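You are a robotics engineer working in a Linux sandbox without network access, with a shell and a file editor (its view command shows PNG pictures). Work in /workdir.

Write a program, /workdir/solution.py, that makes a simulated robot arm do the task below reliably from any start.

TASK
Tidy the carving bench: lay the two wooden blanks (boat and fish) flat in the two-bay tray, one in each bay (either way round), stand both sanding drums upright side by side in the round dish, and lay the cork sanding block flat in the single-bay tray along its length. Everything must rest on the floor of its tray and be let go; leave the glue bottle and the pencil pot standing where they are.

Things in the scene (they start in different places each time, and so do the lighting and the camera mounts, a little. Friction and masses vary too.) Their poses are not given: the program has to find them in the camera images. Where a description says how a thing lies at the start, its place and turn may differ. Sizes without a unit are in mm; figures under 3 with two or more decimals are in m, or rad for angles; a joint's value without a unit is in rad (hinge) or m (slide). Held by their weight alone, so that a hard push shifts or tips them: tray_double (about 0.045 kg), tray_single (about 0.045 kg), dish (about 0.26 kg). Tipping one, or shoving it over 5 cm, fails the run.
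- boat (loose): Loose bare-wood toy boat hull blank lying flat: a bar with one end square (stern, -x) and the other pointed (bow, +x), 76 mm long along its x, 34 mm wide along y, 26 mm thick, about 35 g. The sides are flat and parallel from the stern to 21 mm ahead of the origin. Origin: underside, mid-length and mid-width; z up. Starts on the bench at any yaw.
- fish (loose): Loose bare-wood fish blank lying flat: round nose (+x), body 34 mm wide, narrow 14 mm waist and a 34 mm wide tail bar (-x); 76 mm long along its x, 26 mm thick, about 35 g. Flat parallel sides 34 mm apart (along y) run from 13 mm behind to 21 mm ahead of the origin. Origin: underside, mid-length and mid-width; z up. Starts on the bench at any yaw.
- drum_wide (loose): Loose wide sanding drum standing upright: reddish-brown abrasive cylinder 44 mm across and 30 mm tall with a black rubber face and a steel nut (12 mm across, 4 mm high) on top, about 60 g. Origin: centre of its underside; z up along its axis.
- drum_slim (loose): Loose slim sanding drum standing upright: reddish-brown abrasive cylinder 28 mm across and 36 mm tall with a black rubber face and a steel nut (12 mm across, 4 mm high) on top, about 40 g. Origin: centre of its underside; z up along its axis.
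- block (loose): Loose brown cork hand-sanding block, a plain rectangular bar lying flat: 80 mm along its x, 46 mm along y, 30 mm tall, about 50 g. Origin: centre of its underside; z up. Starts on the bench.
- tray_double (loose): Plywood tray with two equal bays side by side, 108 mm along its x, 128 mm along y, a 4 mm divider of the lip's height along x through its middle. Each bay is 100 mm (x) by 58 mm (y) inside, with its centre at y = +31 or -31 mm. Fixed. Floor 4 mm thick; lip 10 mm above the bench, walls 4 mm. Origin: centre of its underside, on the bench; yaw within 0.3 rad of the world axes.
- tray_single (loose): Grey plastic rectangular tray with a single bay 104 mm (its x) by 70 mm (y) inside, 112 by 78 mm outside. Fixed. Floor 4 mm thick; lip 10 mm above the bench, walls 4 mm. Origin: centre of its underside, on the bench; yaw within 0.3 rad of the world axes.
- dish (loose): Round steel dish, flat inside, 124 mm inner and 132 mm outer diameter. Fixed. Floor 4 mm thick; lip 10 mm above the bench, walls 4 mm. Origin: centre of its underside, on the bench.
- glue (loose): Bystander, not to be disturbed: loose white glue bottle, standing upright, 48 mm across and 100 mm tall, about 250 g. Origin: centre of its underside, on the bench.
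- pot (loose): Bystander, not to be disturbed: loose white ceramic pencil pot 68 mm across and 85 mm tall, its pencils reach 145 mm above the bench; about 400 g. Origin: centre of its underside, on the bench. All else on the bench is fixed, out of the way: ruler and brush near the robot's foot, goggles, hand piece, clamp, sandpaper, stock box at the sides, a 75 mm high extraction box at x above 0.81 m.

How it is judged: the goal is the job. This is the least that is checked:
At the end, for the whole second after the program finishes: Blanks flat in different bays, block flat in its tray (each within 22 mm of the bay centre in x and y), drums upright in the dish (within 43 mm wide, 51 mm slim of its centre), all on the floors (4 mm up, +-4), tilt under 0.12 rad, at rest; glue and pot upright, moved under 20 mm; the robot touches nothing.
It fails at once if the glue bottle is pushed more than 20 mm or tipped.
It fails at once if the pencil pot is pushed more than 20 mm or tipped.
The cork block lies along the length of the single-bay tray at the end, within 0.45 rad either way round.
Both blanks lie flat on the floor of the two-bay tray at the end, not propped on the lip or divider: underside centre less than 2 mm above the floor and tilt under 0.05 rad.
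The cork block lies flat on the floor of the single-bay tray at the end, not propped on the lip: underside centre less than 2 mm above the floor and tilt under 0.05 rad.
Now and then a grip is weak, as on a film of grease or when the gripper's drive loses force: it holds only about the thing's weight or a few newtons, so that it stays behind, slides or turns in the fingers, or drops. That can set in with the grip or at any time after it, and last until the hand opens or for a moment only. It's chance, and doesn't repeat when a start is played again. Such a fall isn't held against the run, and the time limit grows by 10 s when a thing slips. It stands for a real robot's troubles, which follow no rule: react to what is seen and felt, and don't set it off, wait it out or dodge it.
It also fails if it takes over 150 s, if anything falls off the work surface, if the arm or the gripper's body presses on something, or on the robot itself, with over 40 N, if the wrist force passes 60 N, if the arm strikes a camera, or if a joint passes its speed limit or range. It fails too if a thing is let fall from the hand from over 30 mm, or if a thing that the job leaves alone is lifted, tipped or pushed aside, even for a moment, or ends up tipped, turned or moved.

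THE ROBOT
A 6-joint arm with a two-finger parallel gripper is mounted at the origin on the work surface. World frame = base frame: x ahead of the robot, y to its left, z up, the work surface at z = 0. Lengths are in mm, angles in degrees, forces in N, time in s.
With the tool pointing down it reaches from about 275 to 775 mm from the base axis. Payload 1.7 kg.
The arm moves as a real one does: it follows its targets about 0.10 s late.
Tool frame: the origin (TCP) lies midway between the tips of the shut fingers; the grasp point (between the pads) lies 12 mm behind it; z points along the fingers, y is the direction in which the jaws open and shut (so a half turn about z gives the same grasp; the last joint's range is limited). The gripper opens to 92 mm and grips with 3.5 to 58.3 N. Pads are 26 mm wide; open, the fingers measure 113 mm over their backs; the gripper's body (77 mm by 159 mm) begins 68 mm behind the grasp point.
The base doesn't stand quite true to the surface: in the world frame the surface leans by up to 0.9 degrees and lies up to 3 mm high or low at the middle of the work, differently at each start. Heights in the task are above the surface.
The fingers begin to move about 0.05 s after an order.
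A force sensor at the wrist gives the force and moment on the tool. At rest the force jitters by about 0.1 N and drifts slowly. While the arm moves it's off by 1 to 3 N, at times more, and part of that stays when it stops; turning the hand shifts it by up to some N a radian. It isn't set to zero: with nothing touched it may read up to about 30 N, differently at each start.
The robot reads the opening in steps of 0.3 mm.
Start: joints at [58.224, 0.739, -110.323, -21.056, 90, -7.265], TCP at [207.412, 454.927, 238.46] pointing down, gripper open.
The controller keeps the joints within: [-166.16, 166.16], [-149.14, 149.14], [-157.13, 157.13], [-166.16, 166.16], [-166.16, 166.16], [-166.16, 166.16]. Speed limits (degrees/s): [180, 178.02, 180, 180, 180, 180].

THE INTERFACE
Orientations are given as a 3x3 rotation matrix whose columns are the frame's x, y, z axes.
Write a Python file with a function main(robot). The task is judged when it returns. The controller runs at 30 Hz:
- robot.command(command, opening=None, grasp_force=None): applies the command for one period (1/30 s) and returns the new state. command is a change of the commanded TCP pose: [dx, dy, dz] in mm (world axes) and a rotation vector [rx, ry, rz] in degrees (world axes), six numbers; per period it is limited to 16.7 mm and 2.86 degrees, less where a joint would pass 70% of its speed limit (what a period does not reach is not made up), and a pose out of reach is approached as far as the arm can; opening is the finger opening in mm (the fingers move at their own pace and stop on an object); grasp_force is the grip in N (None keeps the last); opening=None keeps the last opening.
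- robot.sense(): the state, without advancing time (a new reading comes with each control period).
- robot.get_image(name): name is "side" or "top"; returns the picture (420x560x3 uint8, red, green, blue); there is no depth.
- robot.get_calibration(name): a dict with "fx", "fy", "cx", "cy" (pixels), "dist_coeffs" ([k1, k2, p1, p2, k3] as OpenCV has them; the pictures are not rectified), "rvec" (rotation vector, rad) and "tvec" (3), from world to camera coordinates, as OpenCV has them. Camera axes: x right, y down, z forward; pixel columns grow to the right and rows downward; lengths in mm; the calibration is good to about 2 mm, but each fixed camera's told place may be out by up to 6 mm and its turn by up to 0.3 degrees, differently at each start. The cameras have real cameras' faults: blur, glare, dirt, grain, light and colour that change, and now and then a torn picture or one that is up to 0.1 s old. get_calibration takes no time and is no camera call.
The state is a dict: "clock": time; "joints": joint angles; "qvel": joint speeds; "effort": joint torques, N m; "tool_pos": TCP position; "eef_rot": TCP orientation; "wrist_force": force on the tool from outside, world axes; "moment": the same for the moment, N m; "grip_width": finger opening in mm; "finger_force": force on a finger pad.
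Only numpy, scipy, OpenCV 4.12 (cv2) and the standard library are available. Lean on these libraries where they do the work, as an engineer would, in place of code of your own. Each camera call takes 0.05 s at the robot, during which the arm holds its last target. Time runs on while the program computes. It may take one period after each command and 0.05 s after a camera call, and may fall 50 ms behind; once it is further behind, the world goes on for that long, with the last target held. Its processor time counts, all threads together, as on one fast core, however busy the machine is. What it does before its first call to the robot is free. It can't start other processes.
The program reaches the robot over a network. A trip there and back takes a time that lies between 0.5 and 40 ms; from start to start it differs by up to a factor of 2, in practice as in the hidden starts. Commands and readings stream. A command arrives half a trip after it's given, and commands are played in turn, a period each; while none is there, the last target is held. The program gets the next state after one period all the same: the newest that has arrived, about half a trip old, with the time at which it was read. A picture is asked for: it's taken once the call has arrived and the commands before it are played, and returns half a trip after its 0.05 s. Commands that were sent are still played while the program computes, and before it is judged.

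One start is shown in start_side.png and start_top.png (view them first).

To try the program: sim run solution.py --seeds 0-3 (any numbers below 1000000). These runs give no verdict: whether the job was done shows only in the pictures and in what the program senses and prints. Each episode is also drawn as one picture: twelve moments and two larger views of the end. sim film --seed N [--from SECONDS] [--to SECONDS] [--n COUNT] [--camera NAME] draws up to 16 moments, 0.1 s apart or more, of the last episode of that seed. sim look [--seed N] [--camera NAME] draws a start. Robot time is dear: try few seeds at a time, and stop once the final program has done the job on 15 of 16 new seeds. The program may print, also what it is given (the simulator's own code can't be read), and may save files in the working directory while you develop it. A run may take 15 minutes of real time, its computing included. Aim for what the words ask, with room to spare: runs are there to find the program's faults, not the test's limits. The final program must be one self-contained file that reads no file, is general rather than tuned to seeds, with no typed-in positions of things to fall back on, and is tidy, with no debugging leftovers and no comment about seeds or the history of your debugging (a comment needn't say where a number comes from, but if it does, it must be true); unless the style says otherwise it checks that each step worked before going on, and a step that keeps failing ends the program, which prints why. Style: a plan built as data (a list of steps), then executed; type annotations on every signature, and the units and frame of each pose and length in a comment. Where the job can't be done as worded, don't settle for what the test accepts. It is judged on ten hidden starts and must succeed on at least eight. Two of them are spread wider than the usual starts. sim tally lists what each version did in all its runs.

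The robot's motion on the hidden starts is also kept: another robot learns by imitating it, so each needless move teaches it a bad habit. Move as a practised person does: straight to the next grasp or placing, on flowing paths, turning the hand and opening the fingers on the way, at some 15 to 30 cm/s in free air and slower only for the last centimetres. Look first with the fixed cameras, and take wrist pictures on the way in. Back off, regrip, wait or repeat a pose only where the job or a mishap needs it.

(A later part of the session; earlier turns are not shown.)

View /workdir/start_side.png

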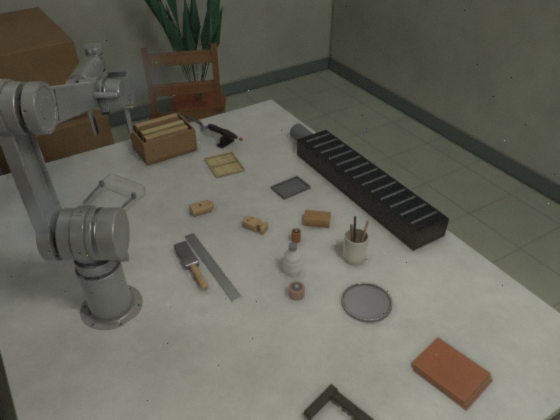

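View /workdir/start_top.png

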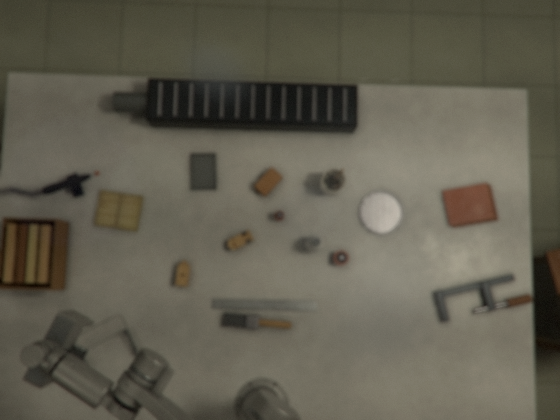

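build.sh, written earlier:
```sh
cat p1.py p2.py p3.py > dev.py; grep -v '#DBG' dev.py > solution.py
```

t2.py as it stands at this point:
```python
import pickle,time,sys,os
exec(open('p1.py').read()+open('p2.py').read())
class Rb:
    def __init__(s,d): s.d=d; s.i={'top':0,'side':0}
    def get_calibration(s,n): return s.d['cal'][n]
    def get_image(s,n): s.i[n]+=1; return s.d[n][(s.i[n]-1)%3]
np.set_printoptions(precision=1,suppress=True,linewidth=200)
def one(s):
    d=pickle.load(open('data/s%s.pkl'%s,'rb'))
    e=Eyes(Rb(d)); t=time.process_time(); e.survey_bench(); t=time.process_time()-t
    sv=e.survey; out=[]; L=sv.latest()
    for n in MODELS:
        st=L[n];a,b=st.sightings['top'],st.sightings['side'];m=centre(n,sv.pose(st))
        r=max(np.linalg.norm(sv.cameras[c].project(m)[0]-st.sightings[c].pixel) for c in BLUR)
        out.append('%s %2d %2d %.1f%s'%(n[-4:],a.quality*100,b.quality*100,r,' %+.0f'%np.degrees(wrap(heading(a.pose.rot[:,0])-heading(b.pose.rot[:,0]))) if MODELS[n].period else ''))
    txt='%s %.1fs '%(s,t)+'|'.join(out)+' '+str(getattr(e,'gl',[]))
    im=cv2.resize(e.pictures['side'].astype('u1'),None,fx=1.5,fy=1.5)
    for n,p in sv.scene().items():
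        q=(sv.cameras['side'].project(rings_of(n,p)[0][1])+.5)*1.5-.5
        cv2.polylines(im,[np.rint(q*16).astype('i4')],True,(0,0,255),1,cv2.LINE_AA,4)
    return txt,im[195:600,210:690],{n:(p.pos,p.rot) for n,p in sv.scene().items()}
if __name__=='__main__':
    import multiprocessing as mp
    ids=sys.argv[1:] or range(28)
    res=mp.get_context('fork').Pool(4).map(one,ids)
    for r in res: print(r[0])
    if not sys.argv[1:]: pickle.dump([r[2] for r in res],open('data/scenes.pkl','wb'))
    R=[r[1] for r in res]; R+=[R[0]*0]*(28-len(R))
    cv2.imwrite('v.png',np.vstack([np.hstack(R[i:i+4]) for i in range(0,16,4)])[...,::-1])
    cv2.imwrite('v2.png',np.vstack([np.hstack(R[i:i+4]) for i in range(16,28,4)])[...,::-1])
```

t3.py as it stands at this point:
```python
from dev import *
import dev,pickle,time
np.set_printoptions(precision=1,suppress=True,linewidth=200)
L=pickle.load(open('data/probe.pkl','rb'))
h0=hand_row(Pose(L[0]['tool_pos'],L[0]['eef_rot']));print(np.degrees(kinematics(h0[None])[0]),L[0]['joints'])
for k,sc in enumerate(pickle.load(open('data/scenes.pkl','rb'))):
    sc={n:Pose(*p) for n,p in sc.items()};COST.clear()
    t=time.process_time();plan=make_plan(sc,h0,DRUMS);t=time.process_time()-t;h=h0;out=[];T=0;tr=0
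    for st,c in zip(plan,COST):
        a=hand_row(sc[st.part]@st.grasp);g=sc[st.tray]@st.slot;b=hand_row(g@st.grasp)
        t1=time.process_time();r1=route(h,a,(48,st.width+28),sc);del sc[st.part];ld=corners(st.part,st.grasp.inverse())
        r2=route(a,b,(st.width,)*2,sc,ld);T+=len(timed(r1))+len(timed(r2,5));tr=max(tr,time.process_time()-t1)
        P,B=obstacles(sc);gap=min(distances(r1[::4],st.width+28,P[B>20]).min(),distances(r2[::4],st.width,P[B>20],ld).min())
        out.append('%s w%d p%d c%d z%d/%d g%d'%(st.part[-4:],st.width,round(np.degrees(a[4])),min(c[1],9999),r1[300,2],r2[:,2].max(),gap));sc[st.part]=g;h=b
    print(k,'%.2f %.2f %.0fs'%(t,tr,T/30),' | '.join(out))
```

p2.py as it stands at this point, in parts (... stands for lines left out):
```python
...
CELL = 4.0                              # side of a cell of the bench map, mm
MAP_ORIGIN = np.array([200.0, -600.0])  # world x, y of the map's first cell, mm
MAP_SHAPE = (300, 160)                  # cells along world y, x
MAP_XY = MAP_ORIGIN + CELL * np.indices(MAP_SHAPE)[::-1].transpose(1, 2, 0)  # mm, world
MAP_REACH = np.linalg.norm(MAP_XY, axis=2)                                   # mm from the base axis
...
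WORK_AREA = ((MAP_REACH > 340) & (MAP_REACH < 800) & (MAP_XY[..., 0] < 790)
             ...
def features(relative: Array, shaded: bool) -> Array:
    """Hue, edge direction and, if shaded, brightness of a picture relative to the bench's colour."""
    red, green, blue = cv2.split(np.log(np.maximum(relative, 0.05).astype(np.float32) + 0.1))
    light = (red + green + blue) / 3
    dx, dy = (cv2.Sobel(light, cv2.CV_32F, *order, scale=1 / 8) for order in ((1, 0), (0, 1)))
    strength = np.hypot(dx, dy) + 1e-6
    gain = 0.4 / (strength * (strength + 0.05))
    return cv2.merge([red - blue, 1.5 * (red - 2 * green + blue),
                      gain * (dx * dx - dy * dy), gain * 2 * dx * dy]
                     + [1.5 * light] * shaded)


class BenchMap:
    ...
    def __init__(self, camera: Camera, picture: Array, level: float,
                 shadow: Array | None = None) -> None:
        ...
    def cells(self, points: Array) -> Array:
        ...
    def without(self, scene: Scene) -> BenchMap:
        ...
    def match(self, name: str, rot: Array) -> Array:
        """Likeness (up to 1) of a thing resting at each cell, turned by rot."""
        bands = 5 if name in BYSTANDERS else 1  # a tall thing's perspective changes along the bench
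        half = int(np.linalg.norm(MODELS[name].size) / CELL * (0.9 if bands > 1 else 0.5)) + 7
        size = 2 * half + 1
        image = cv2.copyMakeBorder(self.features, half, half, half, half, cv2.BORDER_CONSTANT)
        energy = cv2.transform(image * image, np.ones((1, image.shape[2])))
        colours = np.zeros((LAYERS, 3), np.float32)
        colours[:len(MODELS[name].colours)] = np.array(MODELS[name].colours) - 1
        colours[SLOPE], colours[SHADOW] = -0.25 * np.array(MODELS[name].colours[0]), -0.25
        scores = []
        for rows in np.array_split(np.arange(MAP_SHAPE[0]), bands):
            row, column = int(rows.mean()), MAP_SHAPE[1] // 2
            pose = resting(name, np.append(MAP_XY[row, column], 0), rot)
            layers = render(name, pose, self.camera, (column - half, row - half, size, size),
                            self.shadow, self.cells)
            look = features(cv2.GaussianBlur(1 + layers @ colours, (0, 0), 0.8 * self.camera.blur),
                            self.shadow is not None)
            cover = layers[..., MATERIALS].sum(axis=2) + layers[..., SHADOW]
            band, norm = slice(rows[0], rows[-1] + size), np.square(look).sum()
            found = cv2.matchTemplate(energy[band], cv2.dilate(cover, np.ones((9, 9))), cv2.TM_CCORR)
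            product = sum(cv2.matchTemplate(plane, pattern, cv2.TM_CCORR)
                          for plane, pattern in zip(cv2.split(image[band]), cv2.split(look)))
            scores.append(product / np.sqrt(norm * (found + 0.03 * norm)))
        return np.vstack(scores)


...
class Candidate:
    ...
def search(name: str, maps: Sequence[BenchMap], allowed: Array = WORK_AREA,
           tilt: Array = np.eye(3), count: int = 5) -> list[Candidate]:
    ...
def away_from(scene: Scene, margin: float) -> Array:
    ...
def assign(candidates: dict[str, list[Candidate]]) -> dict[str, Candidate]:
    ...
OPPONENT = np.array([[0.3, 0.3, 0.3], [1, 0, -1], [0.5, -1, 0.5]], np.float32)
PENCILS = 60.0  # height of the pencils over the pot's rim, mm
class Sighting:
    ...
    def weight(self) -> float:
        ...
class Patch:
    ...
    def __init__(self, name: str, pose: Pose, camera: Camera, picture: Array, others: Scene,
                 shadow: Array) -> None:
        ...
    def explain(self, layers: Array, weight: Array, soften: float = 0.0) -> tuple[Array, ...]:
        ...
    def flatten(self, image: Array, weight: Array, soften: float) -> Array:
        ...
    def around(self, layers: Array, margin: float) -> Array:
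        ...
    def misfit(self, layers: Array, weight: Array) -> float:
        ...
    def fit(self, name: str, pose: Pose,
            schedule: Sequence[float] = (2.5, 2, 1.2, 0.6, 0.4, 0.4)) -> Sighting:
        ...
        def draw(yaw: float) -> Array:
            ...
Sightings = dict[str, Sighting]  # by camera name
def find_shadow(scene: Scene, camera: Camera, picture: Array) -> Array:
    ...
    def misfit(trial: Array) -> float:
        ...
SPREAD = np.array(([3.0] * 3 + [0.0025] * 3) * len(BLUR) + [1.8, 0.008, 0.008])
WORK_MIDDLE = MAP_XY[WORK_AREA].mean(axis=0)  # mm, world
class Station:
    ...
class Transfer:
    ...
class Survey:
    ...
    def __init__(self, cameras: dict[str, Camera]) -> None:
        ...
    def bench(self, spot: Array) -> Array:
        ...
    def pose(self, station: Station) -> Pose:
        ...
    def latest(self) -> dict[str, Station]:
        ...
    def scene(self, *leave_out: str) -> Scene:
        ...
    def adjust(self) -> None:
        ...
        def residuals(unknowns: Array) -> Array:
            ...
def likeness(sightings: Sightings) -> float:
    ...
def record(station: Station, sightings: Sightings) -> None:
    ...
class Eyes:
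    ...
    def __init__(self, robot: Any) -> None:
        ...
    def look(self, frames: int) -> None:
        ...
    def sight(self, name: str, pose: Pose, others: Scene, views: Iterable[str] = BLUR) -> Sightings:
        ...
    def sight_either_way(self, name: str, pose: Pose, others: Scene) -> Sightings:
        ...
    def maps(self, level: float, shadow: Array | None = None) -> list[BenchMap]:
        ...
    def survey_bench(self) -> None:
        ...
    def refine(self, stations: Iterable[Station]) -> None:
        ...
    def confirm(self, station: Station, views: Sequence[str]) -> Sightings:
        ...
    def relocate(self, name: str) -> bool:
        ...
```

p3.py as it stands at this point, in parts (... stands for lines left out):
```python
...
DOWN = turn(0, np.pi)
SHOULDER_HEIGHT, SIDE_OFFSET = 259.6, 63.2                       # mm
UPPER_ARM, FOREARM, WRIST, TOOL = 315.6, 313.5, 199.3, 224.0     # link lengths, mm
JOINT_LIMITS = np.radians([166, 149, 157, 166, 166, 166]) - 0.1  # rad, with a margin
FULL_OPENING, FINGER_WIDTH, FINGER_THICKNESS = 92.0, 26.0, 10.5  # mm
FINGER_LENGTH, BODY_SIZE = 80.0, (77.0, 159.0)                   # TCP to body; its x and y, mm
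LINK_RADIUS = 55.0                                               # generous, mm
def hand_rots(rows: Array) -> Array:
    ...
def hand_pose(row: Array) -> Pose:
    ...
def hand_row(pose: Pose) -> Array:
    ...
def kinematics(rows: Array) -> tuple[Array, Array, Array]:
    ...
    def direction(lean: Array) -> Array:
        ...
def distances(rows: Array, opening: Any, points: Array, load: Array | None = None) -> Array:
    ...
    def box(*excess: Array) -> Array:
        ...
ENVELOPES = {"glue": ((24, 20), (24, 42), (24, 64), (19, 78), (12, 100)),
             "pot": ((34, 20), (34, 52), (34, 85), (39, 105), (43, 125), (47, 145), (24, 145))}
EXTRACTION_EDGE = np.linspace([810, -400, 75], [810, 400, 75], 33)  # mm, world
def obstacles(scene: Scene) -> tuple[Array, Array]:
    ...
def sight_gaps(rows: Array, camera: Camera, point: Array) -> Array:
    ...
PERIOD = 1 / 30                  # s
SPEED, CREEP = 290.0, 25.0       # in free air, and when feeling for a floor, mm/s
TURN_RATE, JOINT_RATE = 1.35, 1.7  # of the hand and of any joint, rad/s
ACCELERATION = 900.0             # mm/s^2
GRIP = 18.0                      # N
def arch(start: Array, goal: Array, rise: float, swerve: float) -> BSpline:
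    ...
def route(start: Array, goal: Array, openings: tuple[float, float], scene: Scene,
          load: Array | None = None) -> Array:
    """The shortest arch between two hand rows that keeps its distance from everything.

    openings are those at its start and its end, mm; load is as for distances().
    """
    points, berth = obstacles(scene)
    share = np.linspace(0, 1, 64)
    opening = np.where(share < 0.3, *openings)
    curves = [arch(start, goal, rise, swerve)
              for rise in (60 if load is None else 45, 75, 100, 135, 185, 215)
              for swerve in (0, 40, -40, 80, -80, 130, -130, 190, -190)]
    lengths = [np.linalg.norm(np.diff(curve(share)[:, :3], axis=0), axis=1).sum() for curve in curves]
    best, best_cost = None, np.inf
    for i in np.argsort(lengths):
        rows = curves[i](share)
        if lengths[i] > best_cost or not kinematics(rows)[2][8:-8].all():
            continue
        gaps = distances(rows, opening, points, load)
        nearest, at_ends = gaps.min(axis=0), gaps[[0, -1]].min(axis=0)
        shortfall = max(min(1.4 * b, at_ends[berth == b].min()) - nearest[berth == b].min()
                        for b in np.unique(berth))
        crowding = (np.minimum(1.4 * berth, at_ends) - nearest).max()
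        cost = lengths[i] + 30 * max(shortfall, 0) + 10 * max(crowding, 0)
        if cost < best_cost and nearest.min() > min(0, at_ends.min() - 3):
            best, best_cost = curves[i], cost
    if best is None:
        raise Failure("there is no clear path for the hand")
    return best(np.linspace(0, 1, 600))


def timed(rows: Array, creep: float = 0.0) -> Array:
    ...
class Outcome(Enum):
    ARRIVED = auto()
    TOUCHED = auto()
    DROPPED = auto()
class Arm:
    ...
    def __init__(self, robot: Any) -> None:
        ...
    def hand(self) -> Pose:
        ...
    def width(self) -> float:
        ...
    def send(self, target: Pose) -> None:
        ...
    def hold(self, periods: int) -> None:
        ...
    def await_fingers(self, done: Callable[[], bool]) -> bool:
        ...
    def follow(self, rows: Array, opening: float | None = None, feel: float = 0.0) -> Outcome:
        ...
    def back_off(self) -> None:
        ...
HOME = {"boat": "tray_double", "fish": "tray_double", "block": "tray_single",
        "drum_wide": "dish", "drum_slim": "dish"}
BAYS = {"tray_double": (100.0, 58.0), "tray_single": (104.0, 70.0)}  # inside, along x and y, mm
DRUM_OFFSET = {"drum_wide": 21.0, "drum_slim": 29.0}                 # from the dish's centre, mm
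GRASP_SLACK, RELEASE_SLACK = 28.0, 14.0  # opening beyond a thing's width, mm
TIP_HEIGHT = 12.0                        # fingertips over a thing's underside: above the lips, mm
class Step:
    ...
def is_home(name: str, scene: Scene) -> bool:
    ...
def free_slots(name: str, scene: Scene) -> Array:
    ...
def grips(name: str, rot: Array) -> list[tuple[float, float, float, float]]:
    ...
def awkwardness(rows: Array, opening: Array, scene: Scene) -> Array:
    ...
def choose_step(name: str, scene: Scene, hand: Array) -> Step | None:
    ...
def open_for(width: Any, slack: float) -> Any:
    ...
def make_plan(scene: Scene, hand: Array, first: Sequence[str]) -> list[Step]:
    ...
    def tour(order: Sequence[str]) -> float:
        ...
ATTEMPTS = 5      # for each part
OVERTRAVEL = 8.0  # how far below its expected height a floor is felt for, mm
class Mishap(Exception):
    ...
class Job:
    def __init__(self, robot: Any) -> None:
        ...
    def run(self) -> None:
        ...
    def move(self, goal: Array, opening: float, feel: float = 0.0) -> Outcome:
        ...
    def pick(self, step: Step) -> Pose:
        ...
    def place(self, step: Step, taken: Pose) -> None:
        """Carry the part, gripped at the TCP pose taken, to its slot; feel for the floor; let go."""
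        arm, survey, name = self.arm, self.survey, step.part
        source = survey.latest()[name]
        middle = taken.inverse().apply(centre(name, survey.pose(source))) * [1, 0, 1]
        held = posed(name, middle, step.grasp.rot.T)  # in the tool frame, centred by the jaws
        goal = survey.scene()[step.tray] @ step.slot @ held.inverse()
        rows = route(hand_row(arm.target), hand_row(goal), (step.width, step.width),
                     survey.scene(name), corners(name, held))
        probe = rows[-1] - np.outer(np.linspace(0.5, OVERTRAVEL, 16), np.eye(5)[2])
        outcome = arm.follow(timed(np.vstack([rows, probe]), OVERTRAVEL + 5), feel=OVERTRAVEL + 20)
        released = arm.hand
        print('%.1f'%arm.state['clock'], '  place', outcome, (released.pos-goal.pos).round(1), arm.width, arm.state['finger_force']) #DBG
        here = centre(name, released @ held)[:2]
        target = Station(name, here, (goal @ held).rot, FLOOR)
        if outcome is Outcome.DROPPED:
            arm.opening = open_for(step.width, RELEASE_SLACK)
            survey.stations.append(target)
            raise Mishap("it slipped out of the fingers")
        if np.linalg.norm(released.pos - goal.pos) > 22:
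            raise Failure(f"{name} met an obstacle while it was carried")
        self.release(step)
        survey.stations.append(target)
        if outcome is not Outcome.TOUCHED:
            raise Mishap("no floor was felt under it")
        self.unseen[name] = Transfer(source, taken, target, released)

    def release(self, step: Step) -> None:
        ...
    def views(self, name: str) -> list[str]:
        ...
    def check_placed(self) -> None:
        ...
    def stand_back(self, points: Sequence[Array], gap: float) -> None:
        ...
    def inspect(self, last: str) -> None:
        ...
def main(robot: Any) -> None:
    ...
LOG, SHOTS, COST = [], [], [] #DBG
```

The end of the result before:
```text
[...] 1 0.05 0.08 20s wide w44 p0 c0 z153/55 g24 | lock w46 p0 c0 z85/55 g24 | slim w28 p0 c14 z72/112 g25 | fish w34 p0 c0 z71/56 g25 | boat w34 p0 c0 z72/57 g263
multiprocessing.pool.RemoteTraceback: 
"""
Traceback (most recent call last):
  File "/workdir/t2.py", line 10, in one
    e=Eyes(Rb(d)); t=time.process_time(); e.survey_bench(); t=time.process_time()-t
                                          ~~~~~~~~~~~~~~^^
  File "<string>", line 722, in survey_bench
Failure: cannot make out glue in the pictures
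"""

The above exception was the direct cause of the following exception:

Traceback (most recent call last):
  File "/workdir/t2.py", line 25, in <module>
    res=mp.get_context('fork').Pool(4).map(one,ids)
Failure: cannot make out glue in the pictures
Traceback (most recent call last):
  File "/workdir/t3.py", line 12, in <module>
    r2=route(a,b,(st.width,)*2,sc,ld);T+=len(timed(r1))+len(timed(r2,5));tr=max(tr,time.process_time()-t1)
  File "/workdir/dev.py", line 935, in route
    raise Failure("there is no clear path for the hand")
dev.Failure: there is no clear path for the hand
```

```bash
cd /workdir; export OPENBLAS_NUM_THREADS=1; wc -l p?.py; python3 - <<'E'
s=open('t2.py').read()
s=s.replace("t=time.process_time(); e.survey_bench(); t=time.process_time()-t","t=time.process_time()\n    try: e.survey_bench()\n    except Failure as f: print(s,f)\n    t=time.process_time()-t")
open('t2.py','w').write(s)
E
python3 t2.py | sed 's/boat.*|glue/glue/'; python3 - <<'E'
try: exec(open('t3.py').read())
except Exception as e:
    print(k,st.part,a,b,COST)
    r=arch(a,b,215,0)(np.linspace(0,1,16));print(np.c_[r,np.degrees(kinematics(r)[0]),kinematics(r)[2]])
E
```

```text
  286 p1.py
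  483 p2.py
  563 p3.py
 1332 total
5 cannot make out glue in the pictures
12 cannot make out glue in the pictures
13 cannot make out glue in the pictures
23 cannot make out glue in the pictures
2 cannot make out glue in the pictures
3 cannot make out glue in the pictures
14 cannot make out glue in the pictures
15 cannot make out glue in the pictures
20 cannot make out glue in the pictures
21 cannot make out glue in the pictures
6 cannot make out glue in the pictures
8 cannot make out glue in the pictures
9 cannot make out glue in the pictures
26 cannot make out glue in the pictures
27 cannot make out glue in the pictures
0 cannot make out glue in the pictures
18 cannot make out glue in the pictures
19 cannot make out glue in the pictures
24 cannot make out glue in the pictures
25 cannot make out glue in the pictures
0 2.4s glue 48  0 4.3|pot 95 82 0.4 [(257, 0.7), (186, 1.2), (173, 0.5), (173, 0.5)]
1 2.5s glue 74 34 5.9|pot 94 79 0.1 [(204, 1.8), (200, 0.9), (198, 1.1), (194, -0.0)]
2 2.6s glue 44 25 2.4|pot 95 85 0.5 [(259, 0.9), (219, 1.0), (213, 0.5), (197, 0.3)]
3 3.0s glue 22  0 2.0|pot 95 86 0.3 [(201, 0.2), (183, 0.3), (181, 0.4), (174, 0.9)]
4 2.8s glue 61  0 5.8|pot 87 68 0.8 [(204, 0.9), (181, 0.3), (177, -0.0), (172, 0.3)]
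5 2.7s glue 28 29 1.6|pot 91 78 0.4 [(250, 0.7), (241, 0.0), (233, 0.5), (228, 0.2)]
6 2.6s glue 31 32 1.4|pot 89 38 3.4 [(245, 0.2), (241, 0.8), (213, 0.4), (206, -0.0)]
7 2.3s glue 53  0 3.1|pot 97 83 0.4 [(203, 0.0), (203, 0.8), (195, 0.7), (174, 0.1)]
8 2.3s glue 40 40 6.9|pot 95 73 0.6 [(269, 1.0), (241, 0.3), (227, 0.2), (223, 0.3)]
9 2.6s glue 22  0 1.7|pot 89 83 0.3 [(307, 0.3), (249, 0.6), (199, 0.8), (189, 0.4)]
10 2.3s glue 51 29 4.4|pot 89 55 0.8 [(197, 1.1), (195, 0.6), (182, 1.4), (169, 0.5)]
11 3.0s glue 55  0 6.8|pot 93 71 0.9 [(233, 0.8), (225, 0.8), (214, 0.5), (193, 0.5)]
12 2.5s glue 30  0 8.1|pot 95 70 0.3 [(347, 0.3), (238, 0.4), (217, 0.3), (214, -0.0)]
13 2.8s glue  0  0 7.0|pot 94 84 0.4 [(315, -0.0), (266, 0.4), (252, 0.6), (246, 0.4)]
14 2.4s glue 32  0 5.3|pot 91 74 0.1 [(228, 0.3), (211, -0.0), (197, 0.7), (180, -0.0)]
15 2.7s glue  9  0 3.0|pot 96 86 0.2 [(238, 0.1), (213, 0.6), (201, -0.0), (198, 0.3)]
16 3.1s glue 50 32 5.4|pot 90 62 0.7 [(225, 1.1), (214, 0.5), (209, 0.4), (201, 0.2)]
17 3.3s glue 60  0 0.9|pot 95 39 1.4 [(195, 0.9), (194, 0.2), (179, 0.4), (178, 0.2)]
18 3.2s glue 33  0 1.2|pot 90 73 0.6 [(232, 0.4), (198, -0.0), (196, 1.2), (193, -0.0)]
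19 2.8s glue 48  0 9.9|pot 92 65 0.7 [(215, 0.3), (209, 0.3), (207, 0.6), (201, 0.0)]
20 3.0s glue 42  0 6.4|pot 94 68 0.8 [(321, 0.6), (304, 0.8), (270, 0.7), (239, 0.4)]
21 3.2s glue 15  0 2.0|pot 96 73 0.3 [(397, 0.2), (255, 0.1), (245, 0.2), (204, 0.9)]
22 3.0s glue 53  0 0.9|pot 94 89 0.5 [(335, 0.7), (267, 0.5), (263, 0.5), (246, 0.2)]
23 2.9s glue 28  0 4.1|pot 95 83 0.1 [(232, 0.3), (211, 1.2), (203, 0.6), (198, -0.0)]
24 3.5s glue  0  0 0.3|pot 94 84 0.2 [(353, -0.0), (250, 0.7), (222, 0.5), (212, 1.1)]
25 2.9s glue 46 12 4.7|pot 91 77 0.3 [(217, 0.7), (208, -0.0), (194, 0.0), (178, 1.3)]
26 3.1s glue  0  0 6.5|pot 90 31 4.8 [(298, -0.0), (259, 0.6), (257, 0.4), (212, 1.3)]
27 2.9s glue  0  0 5.2|pot 94 83 0.2 [(240, -0.0), (223, 0.3), (205, -0.0), (193, -0.0)]
[[  58.2    0.8 -110.3  -21.    90.    -7.3]] [  58.2    0.8 -110.4  -21.    90.    -7.3]
0 0.05 0.04 21s wide w44 p0 c0 z156/60 g31 | boat w34 p0 c0 z71/86 g38 | slim w28 p0 c14 z72/57 g45 | lock w46 p0 c0 z69/54 g52 | fish w34 p0 c0 z70/85 g35
1 0.04 0.07 20s wide w44 p0 c0 z161/110 g33 | lock w46 p0 c0 z110/55 g28 | slim w28 p0 c14 z71/56 g37 | fish w34 p0 c0 z71/56 g36 | boat w34 p0 c0 z72/57 g161
2 drum_wide [540.5 -75.2  11.6   1.   -0. ] [ 537.6 -291.6   14.     1.6   -0. ] [('drum_slim', np.float64(0.0)), ('drum_wide', np.float64(0.0)), ('block', np.float64(0.0)), ('boat', np.float64(209.43951023931956)), ('fish', np.float64(0.0))]
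[[ 540.5  -75.2   11.6    1.     0.   -14.6   37.4 -113.8  -61.2   90.   -74.6    1. ]
 [ 540.5  -75.2   35.5    1.     0.   -14.6   33.3 -114.   -57.3   90.   -74.6    1. ]
 [ 540.5  -75.2   88.1    1.     0.   -14.6   25.  -113.1  -48.1   90.   -74.6    1. ]
 [ 540.5  -76.3  161.7    1.     0.   -14.7   15.6 -109.   -34.6   90.   -74.8    1. ]
 [ 540.3  -84.9  210.4    1.1    0.   -15.6   11.1 -104.3  -25.5   90.   -76.9    1. ]
 [ 540.1 -102.2  226.6    1.1    0.   -17.3   10.4 -102.   -22.4   90.   -81.1    1. ]
 [ 539.8 -128.2  226.6    1.2    0.   -19.9   11.3 -100.9  -22.2   90.   -87.3    1. ]
 [ 539.3 -162.8  226.6    1.3    0.   -23.2   12.7  -99.1  -21.9   90.   -95.4    1. ]
 [ 538.7 -204.   226.6    1.4    0.   -27.    14.9  -96.4  -21.3   90.  -104.9    1. ]
 [ 538.3 -238.6  226.6    1.4    0.   -30.1   17.1  -93.6  -20.7   90.  -112.7    1. ]
 [ 537.9 -264.6  226.6    1.5    0.   -32.2   18.9  -91.1  -20.1   90.  -118.5    1. ]
 [ 537.7 -281.9  210.6    1.5    0.   -33.6   21.3  -91.1  -22.3   90.  -122.3    1. ]
 [ 537.6 -290.5  162.4    1.6    0.   -34.3   25.8  -94.3  -30.1   90.  -124.2    1. ]
 [ 537.6 -291.6   89.7    1.6    0.   -34.4   33.7  -98.   -41.7   90.  -124.4    1. ]
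 [ 537.6 -291.6   37.8    1.6    0.   -34.4   40.5  -98.9  -49.4   90.  -124.4    1. ]
 [ 537.6 -291.6   14.     1.6    0.   -34.4   43.9  -98.8  -52.6   90.  -124.4    1. ]]
```

```bash
cd /workdir; export OPENBLAS_NUM_THREADS=1; sed -i 's/cv2.transform(image \* image, np.ones((1, image.shape\[2\])))/np.einsum("ijk,ijk->ij", image, image)/' p2.py
sed -i 's/survey.scene(name), corners(name, held))/survey.scene(name), rings_of(name, held)[0].reshape(-1, 3))/; s/nearest.min() > min(0, at_ends.min() - 3)/nearest[berth == berth.max()].min() > 0/' p3.py
sed -i 's/ld=corners(st.part,st.grasp.inverse())/ld=rings_of(st.part,st.grasp.inverse())[0].reshape(-1,3)/' t3.py; sh build.sh
python3 t2.py | sed 's/boat.*|glue/glue/'; python3 t3.py
```

```text
0 cannot make out glue in the pictures
14 cannot make out glue in the pictures
15 cannot make out glue in the pictures
23 cannot make out glue in the pictures
6 cannot make out glue in the pictures
8 cannot make out glue in the pictures
9 cannot make out glue in the pictures
24 cannot make out glue in the pictures
25 cannot make out glue in the pictures
2 cannot make out glue in the pictures
3 cannot make out glue in the pictures
12 cannot make out glue in the pictures
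13 cannot make out glue in the pictures
20 cannot make out glue in the pictures
21 cannot make out glue in the pictures
5 cannot make out glue in the pictures
18 cannot make out glue in the pictures
19 cannot make out glue in the pictures
26 cannot make out glue in the pictures
27 cannot make out glue in the pictures
0 3.0s glue 48  0 4.3|pot 95 82 0.4 [(257, 0.7), (186, 1.2), (173, 0.5), (173, 0.5)]
1 3.0s glue 74 34 5.9|pot 94 79 0.1 [(204, 1.8), (200, 0.9), (198, 1.1), (194, -0.0)]
2 3.1s glue 44 25 2.4|pot 95 85 0.5 [(259, 0.9), (219, 1.0), (213, 0.5), (197, 0.3)]
3 3.0s glue 22  0 2.0|pot 95 86 0.3 [(201, 0.2), (183, 0.3), (181, 0.4), (174, 0.9)]
4 3.0s glue 61  0 5.8|pot 87 68 0.8 [(204, 0.9), (181, 0.3), (177, -0.0), (172, 0.3)]
5 2.9s glue 28 29 1.6|pot 91 78 0.4 [(250, 0.7), (241, 0.0), (233, 0.5), (228, 0.2)]
6 2.8s glue 31 32 1.4|pot 89 38 3.4 [(245, 0.2), (241, 0.8), (213, 0.4), (206, -0.0)]
7 2.9s glue 53  0 3.1|pot 97 83 0.4 [(203, 0.0), (203, 0.8), (195, 0.7), (174, 0.1)]
8 2.7s glue 40 40 6.9|pot 95 73 0.6 [(269, 1.0), (241, 0.3), (227, 0.2), (223, 0.3)]
9 2.2s glue 22  0 1.7|pot 89 83 0.3 [(307, 0.3), (249, 0.6), (199, 0.8), (189, 0.4)]
10 2.3s glue 51 29 4.4|pot 89 55 0.8 [(197, 1.1), (195, 0.6), (182, 1.4), (169, 0.5)]
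11 2.4s glue 55  0 6.8|pot 93 71 0.9 [(233, 0.8), (225, 0.8), (214, 0.5), (193, 0.5)]
12 2.8s glue 30  0 8.1|pot 95 70 0.3 [(347, 0.3), (238, 0.4), (217, 0.3), (214, -0.0)]
13 2.3s glue  0  0 7.0|pot 94 84 0.4 [(315, -0.0), (266, 0.4), (252, 0.6), (246, 0.4)]
14 2.4s glue 32  0 5.3|pot 91 74 0.1 [(228, 0.3), (211, -0.0), (197, 0.7), (180, -0.0)]
15 2.5s glue  9  0 3.0|pot 96 86 0.2 [(238, 0.1), (213, 0.6), (201, -0.0), (198, 0.3)]
16 2.7s glue 50 32 5.4|pot 90 62 0.7 [(225, 1.1), (214, 0.5), (209, 0.4), (201, 0.2)]
17 2.6s glue 60  0 0.9|pot 95 39 1.4 [(195, 0.9), (194, 0.2), (179, 0.4), (178, 0.2)]
18 2.8s glue 33  0 1.2|pot 90 73 0.6 [(232, 0.4), (198, -0.0), (196, 1.2), (193, -0.0)]
19 2.9s glue 48  0 9.9|pot 92 65 0.7 [(215, 0.3), (209, 0.3), (207, 0.6), (201, 0.0)]
20 3.0s glue 42  0 6.4|pot 94 68 0.8 [(321, 0.6), (304, 0.8), (270, 0.7), (239, 0.4)]
21 2.9s glue 15  0 2.0|pot 96 73 0.3 [(397, 0.2), (255, 0.1), (245, 0.2), (204, 0.9)]
22 2.8s glue 53  0 0.9|pot 94 89 0.5 [(335, 0.7), (267, 0.5), (263, 0.5), (246, 0.2)]
23 3.0s glue 28  0 4.1|pot 95 83 0.1 [(232, 0.3), (211, 1.2), (203, 0.6), (198, -0.0)]
24 2.3s glue  0  0 0.3|pot 94 84 0.2 [(353, -0.0), (250, 0.7), (222, 0.5), (212, 1.1)]
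25 3.0s glue 46 12 4.7|pot 91 77 0.3 [(217, 0.7), (208, -0.0), (194, 0.0), (178, 1.3)]
26 3.3s glue  0  0 6.5|pot 90 31 4.8 [(298, -0.0), (259, 0.6), (257, 0.4), (212, 1.3)]
27 2.9s glue  0  0 5.2|pot 94 83 0.2 [(240, -0.0), (223, 0.3), (205, -0.0), (193, -0.0)]
[[  58.2    0.8 -110.3  -21.    90.    -7.3]] [  58.2    0.8 -110.4  -21.    90.    -7.3]
0 0.04 0.04 21s wide w44 p0 c0 z156/60 g38 | boat w34 p0 c0 z71/86 g38 | slim w28 p0 c14 z72/57 g45 | lock w46 p0 c0 z69/54 g52 | fish w34 p0 c0 z70/85 g35
1 0.04 0.07 20s wide w44 p0 c0 z161/110 g33 | lock w46 p0 c0 z110/55 g28 | slim w28 p0 c14 z71/56 g37 | fish w34 p0 c0 z71/56 g36 | boat w34 p0 c0 z72/57 g161
2 0.08 0.07 20s slim w28 p0 c0 z155/59 g91 | wide w44 p0 c0 z71/86 g152 | lock w46 p0 c0 z70/55 g145 | boat w34 p-24 c209 z74/89 g26 | fish w34 p0 c0 z73/58 g96
3 0.08 0.09 22s wide w44 p0 c0 z154/56 g139 | slim w28 p0 c17 z72/57 g234 | lock w46 p24 c424 z75/150 g13 | fish w34 p0 c0 z86/56 g7 | boat w34 p0 c0 z71/56 g28
4 0.09 0.14 23s wide w44 p0 c0 z155/57 g287 | lock w80 p0 c358 z72/197 g19 | fish w76 p12 c454 z74/59 g11 | slim w28 p0 c28 z72/57 g18 | boat w34 p0 c0 z72/57 g64
5 0.06 0.09 26s slim w28 p0 c0 z155/59 g137 | lock w80 p0 c350 z67/82 g21 | wide w44 p0 c0 z68/83 g21 | fish w34 p0 c0 z71/56 g60 | boat w34 p0 c0 z68/83 g137
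6 0.05 0.05 22s slim w28 p0 c0 z154/57 g57 | fish w34 p0 c0 z72/57 g30 | lock w46 p12 c159 z73/58 g15 | boat w34 p0 c0 z73/58 g15 | wide w44 p0 c0 z73/58 g31
7 0.07 0.29 26s slim w28 p0 c9 z154/57 g19 | fish w34 p0 c0 z75/60 g29 | boat w76 p12 c454 z111/86 g25 | lock w46 p0 c0 z195/55 g25 | wide w44 p0 c0 z68/83 g40
8 0.05 0.06 23s wide w44 p0 c0 z153/55 g128 | boat w34 p0 c0 z71/56 g92 | slim w28 p0 c14 z72/57 g45 | fish w34 p0 c0 z71/86 g86 | lock w46 p0 c0 z72/57 g53
9 0.05 0.13 22s slim w28 p0 c0 z154/56 g21 | wide w44 p0 c0 z112/112 g21 | lock w46 p0 c0 z70/55 g20 | fish w34 p0 c0 z72/57 g166 | boat w34 p0 c0 z72/57 g106
10 0.08 0.03 20s wide w44 p0 c0 z156/60 g29 | fish w76 p0 c350 z72/57 g29 | boat w34 p0 c0 z70/55 g171 | lock w46 p0 c0 z68/53 g110 | slim w28 p0 c14 z71/56 g18
Traceback (most recent call last):
  File "/workdir/t3.py", line 12, in <module>
    r2=route(a,b,(st.width,)*2,sc,ld);T+=len(timed(r1))+len(timed(r2,5));tr=max(tr,time.process_time()-t1)
  File "/workdir/dev.py", line 935, in route
    raise Failure("there is no clear path for the hand")
dev.Failure: there is no clear path for the hand
```

```bash
cd /workdir; export OPENBLAS_NUM_THREADS=1; sed -i 's/np.log(np.maximum(relative, 0.05).astype(np.float32) + 0.1)/np.log(0.9 * np.maximum(relative, 0.05).astype("f4") + 0.1)/' p2.py; sh build.sh
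python3 t2.py | sed 's/boat.*|glue/glue/'; python3 t3.py
```

```text
0 3.1s glue 90 88 0.2|pot 95 84 0.5 [(65, 4.5), (51, 0.8), (51, 1.4), (48, 0.9)]
1 3.3s glue 82 85 1.0|pot 94 79 0.1 [(71, 3.7), (53, 1.7), (51, 1.0), (50, 1.8)]
2 2.8s glue 91 93 0.6|pot 95 85 0.4 [(79, 5.3), (57, 2.4), (54, 3.8), (45, 0.9)]
3 3.1s glue 92 87 0.8|pot 95 86 0.4 [(73, 4.6), (53, 1.5), (53, 0.7), (52, 2.3)]
4 3.3s glue 89 81 0.5|pot 91 70 0.7 [(64, 3.9), (50, 2.1), (47, 1.7), (47, 2.0)]
5 3.2s glue 95 92 0.1|pot 91 78 0.5 [(75, 5.7), (54, 5.2), (54, 2.6), (52, 1.2)]
6 3.0s glue 83 83 0.3|pot 89 38 3.5 [(61, 3.6), (52, 1.4), (45, 1.8), (43, 1.2)]
7 2.9s glue 93 90 0.4|pot 97 84 0.4 [(71, 5.0), (57, 1.0), (46, 2.7), (42, 1.4)]
8 2.9s glue 97 83 0.4|pot 96 72 0.5 [(71, 5.4), (59, 2.2), (42, 2.4), (39, 1.3)]
9 2.5s glue 94 88 0.1|pot 89 83 0.3 [(80, 5.0), (55, 1.3), (50, 1.4), (49, 3.1)]
10 2.8s glue 95 84 0.7|pot 89 55 0.7 [(58, 5.0), (52, 1.0), (49, 0.7), (48, 1.5)]
11 2.7s glue 87 70 0.6|pot 93 71 0.8 [(52, 1.6), (45, 1.7), (40, 1.6), (40, 3.3)]
12 2.7s glue 97 87 0.7|pot 95 70 0.3 [(68, 5.8), (47, 1.6), (44, 3.3), (42, 1.6)]
13 2.8s glue 94 94 1.0|pot 94 86 0.4 [(79, 5.9), (52, 5.1), (50, 1.0), (47, 2.6)]
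14 2.8s glue 85 80 0.5|pot 91 74 0.1 [(51, 1.1), (48, 3.5), (39, 1.1), (36, 1.3)]
15 2.8s glue 97 89 0.6|pot 96 86 0.2 [(77, 6.1), (48, 1.3), (43, 1.6), (42, 1.2)]
16 2.2s glue 88 80 1.0|pot 91 62 0.7 [(62, 3.8), (51, 1.5), (41, 2.8), (38, 0.9)]
17 2.5s glue 91 94 0.5|pot 94 52 1.5 [(74, 5.3), (52, 0.8), (52, 1.7), (42, 1.7)]
18 2.7s glue 78 83 1.4|pot 90 73 0.5 [(62, 3.3), (51, 1.2), (49, 2.5), (42, 1.3)]
19 2.8s glue 97 79 0.3|pot 92 65 0.7 [(54, 5.0), (49, 1.7), (41, 1.0), (41, 0.9)]
20 2.4s glue 96 76 0.6|pot 94 68 0.8 [(54, 1.9), (54, 4.7), (49, 1.6), (41, 1.6)]
21 2.8s glue 95 91 1.2|pot 96 73 0.3 [(78, 5.5), (54, 1.0), (49, 2.9), (47, 4.4)]
22 2.2s glue 95 89 0.6|pot 94 89 0.4 [(79, 5.4), (57, 0.9), (55, 4.0), (45, 2.0)]
23 2.3s glue 84 83 0.8|pot 95 83 0.1 [(71, 3.7), (48, 1.1), (44, 1.3), (40, 1.7)]
24 3.1s glue 96 93 0.4|pot 94 84 0.1 [(74, 6.1), (54, 4.8), (51, 5.1), (43, 1.4)]
25 2.3s glue 87 77 0.1|pot 93 76 0.2 [(66, 3.6), (52, 1.2), (50, 1.3), (41, 1.4)]
26 3.1s glue 87 79 1.4|pot 90 31 4.8 [(61, 3.6), (49, 1.5), (49, 1.7), (47, 1.7)]
27 3.2s glue 97 89 0.5|pot 94 83 0.2 [(75, 5.7), (57, 1.1), (48, 1.8), (45, 3.5)]
[[  58.2    0.8 -110.3  -21.    90.    -7.3]] [  58.2    0.8 -110.4  -21.    90.    -7.3]
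0 0.06 0.11 22s wide w44 p0 c0 z156/60 g53 | lock w46 p0 c0 z69/54 g64 | fish w34 p0 c0 z70/145 g21 | slim w28 p0 c14 z72/57 g45 | boat w34 p0 c0 z71/86 g50
1 0.06 0.11 20s wide w44 p0 c0 z153/55 g23 | lock w46 p0 c0 z85/55 g23 | slim w28 p0 c14 z72/112 g24 | fish w34 p0 c0 z71/56 g24 | boat w34 p0 c0 z72/57 g263
2 0.06 0.08 20s slim w28 p0 c0 z155/58 g72 | wide w44 p0 c0 z71/86 g72 | lock w46 p0 c0 z70/55 g90 | boat w34 p0 c0 z72/57 g34 | fish w34 p0 c0 z73/88 g91
3 0.05 0.05 21s wide w44 p0 c0 z154/56 g105 | slim w28 p0 c17 z72/57 g405 | lock w46 p0 c0 z72/57 g53 | fish w34 p0 c0 z71/56 g28 | boat w34 p0 c0 z71/56 g28
4 0.12 0.17 24s wide w44 p0 c0 z155/58 g287 | lock w80 p0 c358 z72/197 g19 | fish w34 p0 c0 z88/58 g19 | slim w28 p0 c26 z72/57 g18 | boat w34 p-24 c296 z74/59 g10
5 0.09 0.10 26s slim w28 p0 c0 z175/59 g24 | lock w80 p0 c350 z67/82 g22 | wide w44 p0 c0 z68/53 g22 | fish w34 p0 c0 z71/56 g78 | boat w34 p0 c0 z68/83 g68
6 0.06 0.05 22s slim w28 p0 c0 z162/57 g39 | fish w34 p0 c0 z72/57 g30 | lock w46 p0 c0 z72/57 g255 | boat w34 p0 c0 z73/58 g255 | wide w44 p0 c0 z73/88 g90
7 0.09 0.32 26s slim w28 p0 c0 z154/57 g42 | fish w34 p0 c0 z75/60 g29 | boat w76 p12 c454 z111/111 g25 | lock w46 p0 c0 z195/55 g25 | wide w44 p0 c0 z68/83 g40
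8 0.05 0.10 24s wide w44 p0 c0 z153/55 g128 | boat w34 p0 c0 z71/111 g34 | slim w28 p0 c0 z72/147 g26 | fish w34 p0 c0 z71/86 g26 | lock w46 p0 c0 z72/112 g31
9 0.06 0.08 22s slim w28 p0 c0 z154/56 g71 | wide w44 p0 c22 z87/87 g17 | lock w46 p0 c0 z70/55 g78 | fish w34 p0 c0 z72/57 g194 | boat w34 p0 c0 z71/56 g160
10 0.04 0.04 20s wide w44 p0 c0 z163/60 g24 | fish w34 p0 c0 z72/57 g26 | boat w34 p0 c0 z71/56 g345 | lock w46 p0 c0 z68/53 g297 | slim w28 p0 c17 z71/86 g24
11 0.07 0.25 23s slim w28 p0 c0 z154/57 g41 | fish w34 p0 c99 z71/56 g13 | boat w34 p0 c0 z72/57 g31 | lock w80 p12 c454 z74/59 g18 | wide w44 p0 c0 z72/87 g40
12 0.04 0.02 19s wide w44 p0 c0 z153/54 g71 | slim w28 p0 c0 z73/58 g23 | lock w46 p0 c0 z72/57 g72 | fish w34 p0 c0 z71/56 g106 | boat w34 p0 c0 z67/52 g265
13 0.05 0.09 21s wide w44 p0 c0 z154/57 g46 | slim w28 p0 c17 z72/57 g59 | boat w34 p0 c0 z71/56 g35 | fish w34 p0 c0 z74/59 g106 | lock w46 p12 c185 z72/57 g8
14 0.04 0.04 24s slim w28 p0 c0 z155/58 g97 | lock w46 p0 c0 z74/59 g37 | wide w44 p0 c0 z72/87 g37 | boat w34 p0 c0 z73/87 g40 | fish w34 p0 c0 z70/55 g40
15 0.04 0.17 22s slim w28 p0 c0 z154/56 g101 | fish w34 p0 c0 z72/57 g100 | boat w34 p0 c0 z74/59 g261 | lock w46 p0 c0 z73/57 g40 | wide w44 p0 c0 z108/143 g33
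16 0.05 0.26 24s wide w44 p0 c0 z154/57 g46 | boat w34 p0 c0 z73/58 g336 | slim w28 p0 c14 z74/59 g363 | lock w46 p12 c104 z111/111 g20 | fish w34 p0 c0 z71/86 g50
17 0.04 0.03 22s wide w44 p0 c0 z154/56 g42 | slim w28 p0 c30 z68/53 g17 | boat w34 p0 c0 z72/57 g51 | fish w34 p0 c0 z73/58 g50 | lock w46 p0 c0 z72/57 g90
18 0.05 0.21 25s slim w28 p0 c0 z153/54 g47 | boat w34 p0 c0 z71/56 g80 | fish w34 p0 c0 z71/56 g42 | lock w46 p24 c306 z73/113 g4 | wide w44 p0 c0 z73/88 g41
19 0.04 0.12 24s slim w28 p0 c0 z155/59 g30 | fish w34 p0 c0 z70/55 g79 | wide w44 p0 c0 z69/84 g44 | boat w34 p0 c0 z72/56 g39 | lock w46 p0 c2 z69/194 g20
20 0.04 0.07 23s slim w28 p0 c0 z152/52 g107 | wide w44 p0 c0 z114/59 g31 | lock w46 p0 c0 z75/59 g40 | fish w34 p0 c76 z72/57 g14 | boat w34 p0 c0 z69/54 g272
21 0.07 0.12 27s wide w44 p0 c0 z155/59 g34 | boat w34 p0 c0 z71/111 g31 | slim w28 p0 c14 z72/87 g30 | fish w34 p0 c34 z70/85 g16 | lock w80 p0 c350 z73/148 g16
22 0.04 0.06 22s wide w44 p0 c0 z154/87 g55 | slim w28 p0 c17 z72/87 g52 | lock w46 p0 c0 z71/86 g83 | fish w34 p0 c0 z72/112 g35 | boat w34 p0 c0 z71/56 g49
23 0.04 0.09 24s slim w28 p0 c0 z152/52 g152 | boat w34 p0 c19 z111/111 g18 | lock w46 p0 c0 z146/64 g41 | fish w34 p0 c0 z75/56 g60 | wide w44 p0 c0 z69/84 g96
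24 0.04 0.05 21s wide w44 p0 c0 z155/58 g35 | slim w28 p0 c17 z68/53 g268 | fish w34 p0 c0 z69/54 g167 | boat w34 p0 c0 z70/55 g135 | lock w46 p0 c0 z73/56 g99
25 0.04 0.07 22s slim w28 p0 c0 z154/57 g48 | boat w34 p0 c0 z72/57 g38 | lock w46 p0 c0 z73/59 g56 | fish w34 p0 c0 z75/58 g24 | wide w44 p0 c0 z73/88 g47
26 0.04 0.08 25s wide w44 p0 c0 z154/111 g32 | boat w34 p0 c0 z73/58 g25 | lock w46 p0 c0 z71/56 g32 | fish w34 p0 c99 z111/56 g13 | slim w28 p0 c14 z72/57 g72
27 0.06 0.06 22s wide w44 p0 c0 z155/58 g129 | fish w34 p0 c0 z71/56 g38 | lock w46 p0 c0 z72/57 g81 | boat w76 p0 c350 z70/85 g32 | slim w28 p0 c17 z72/87 g39
```

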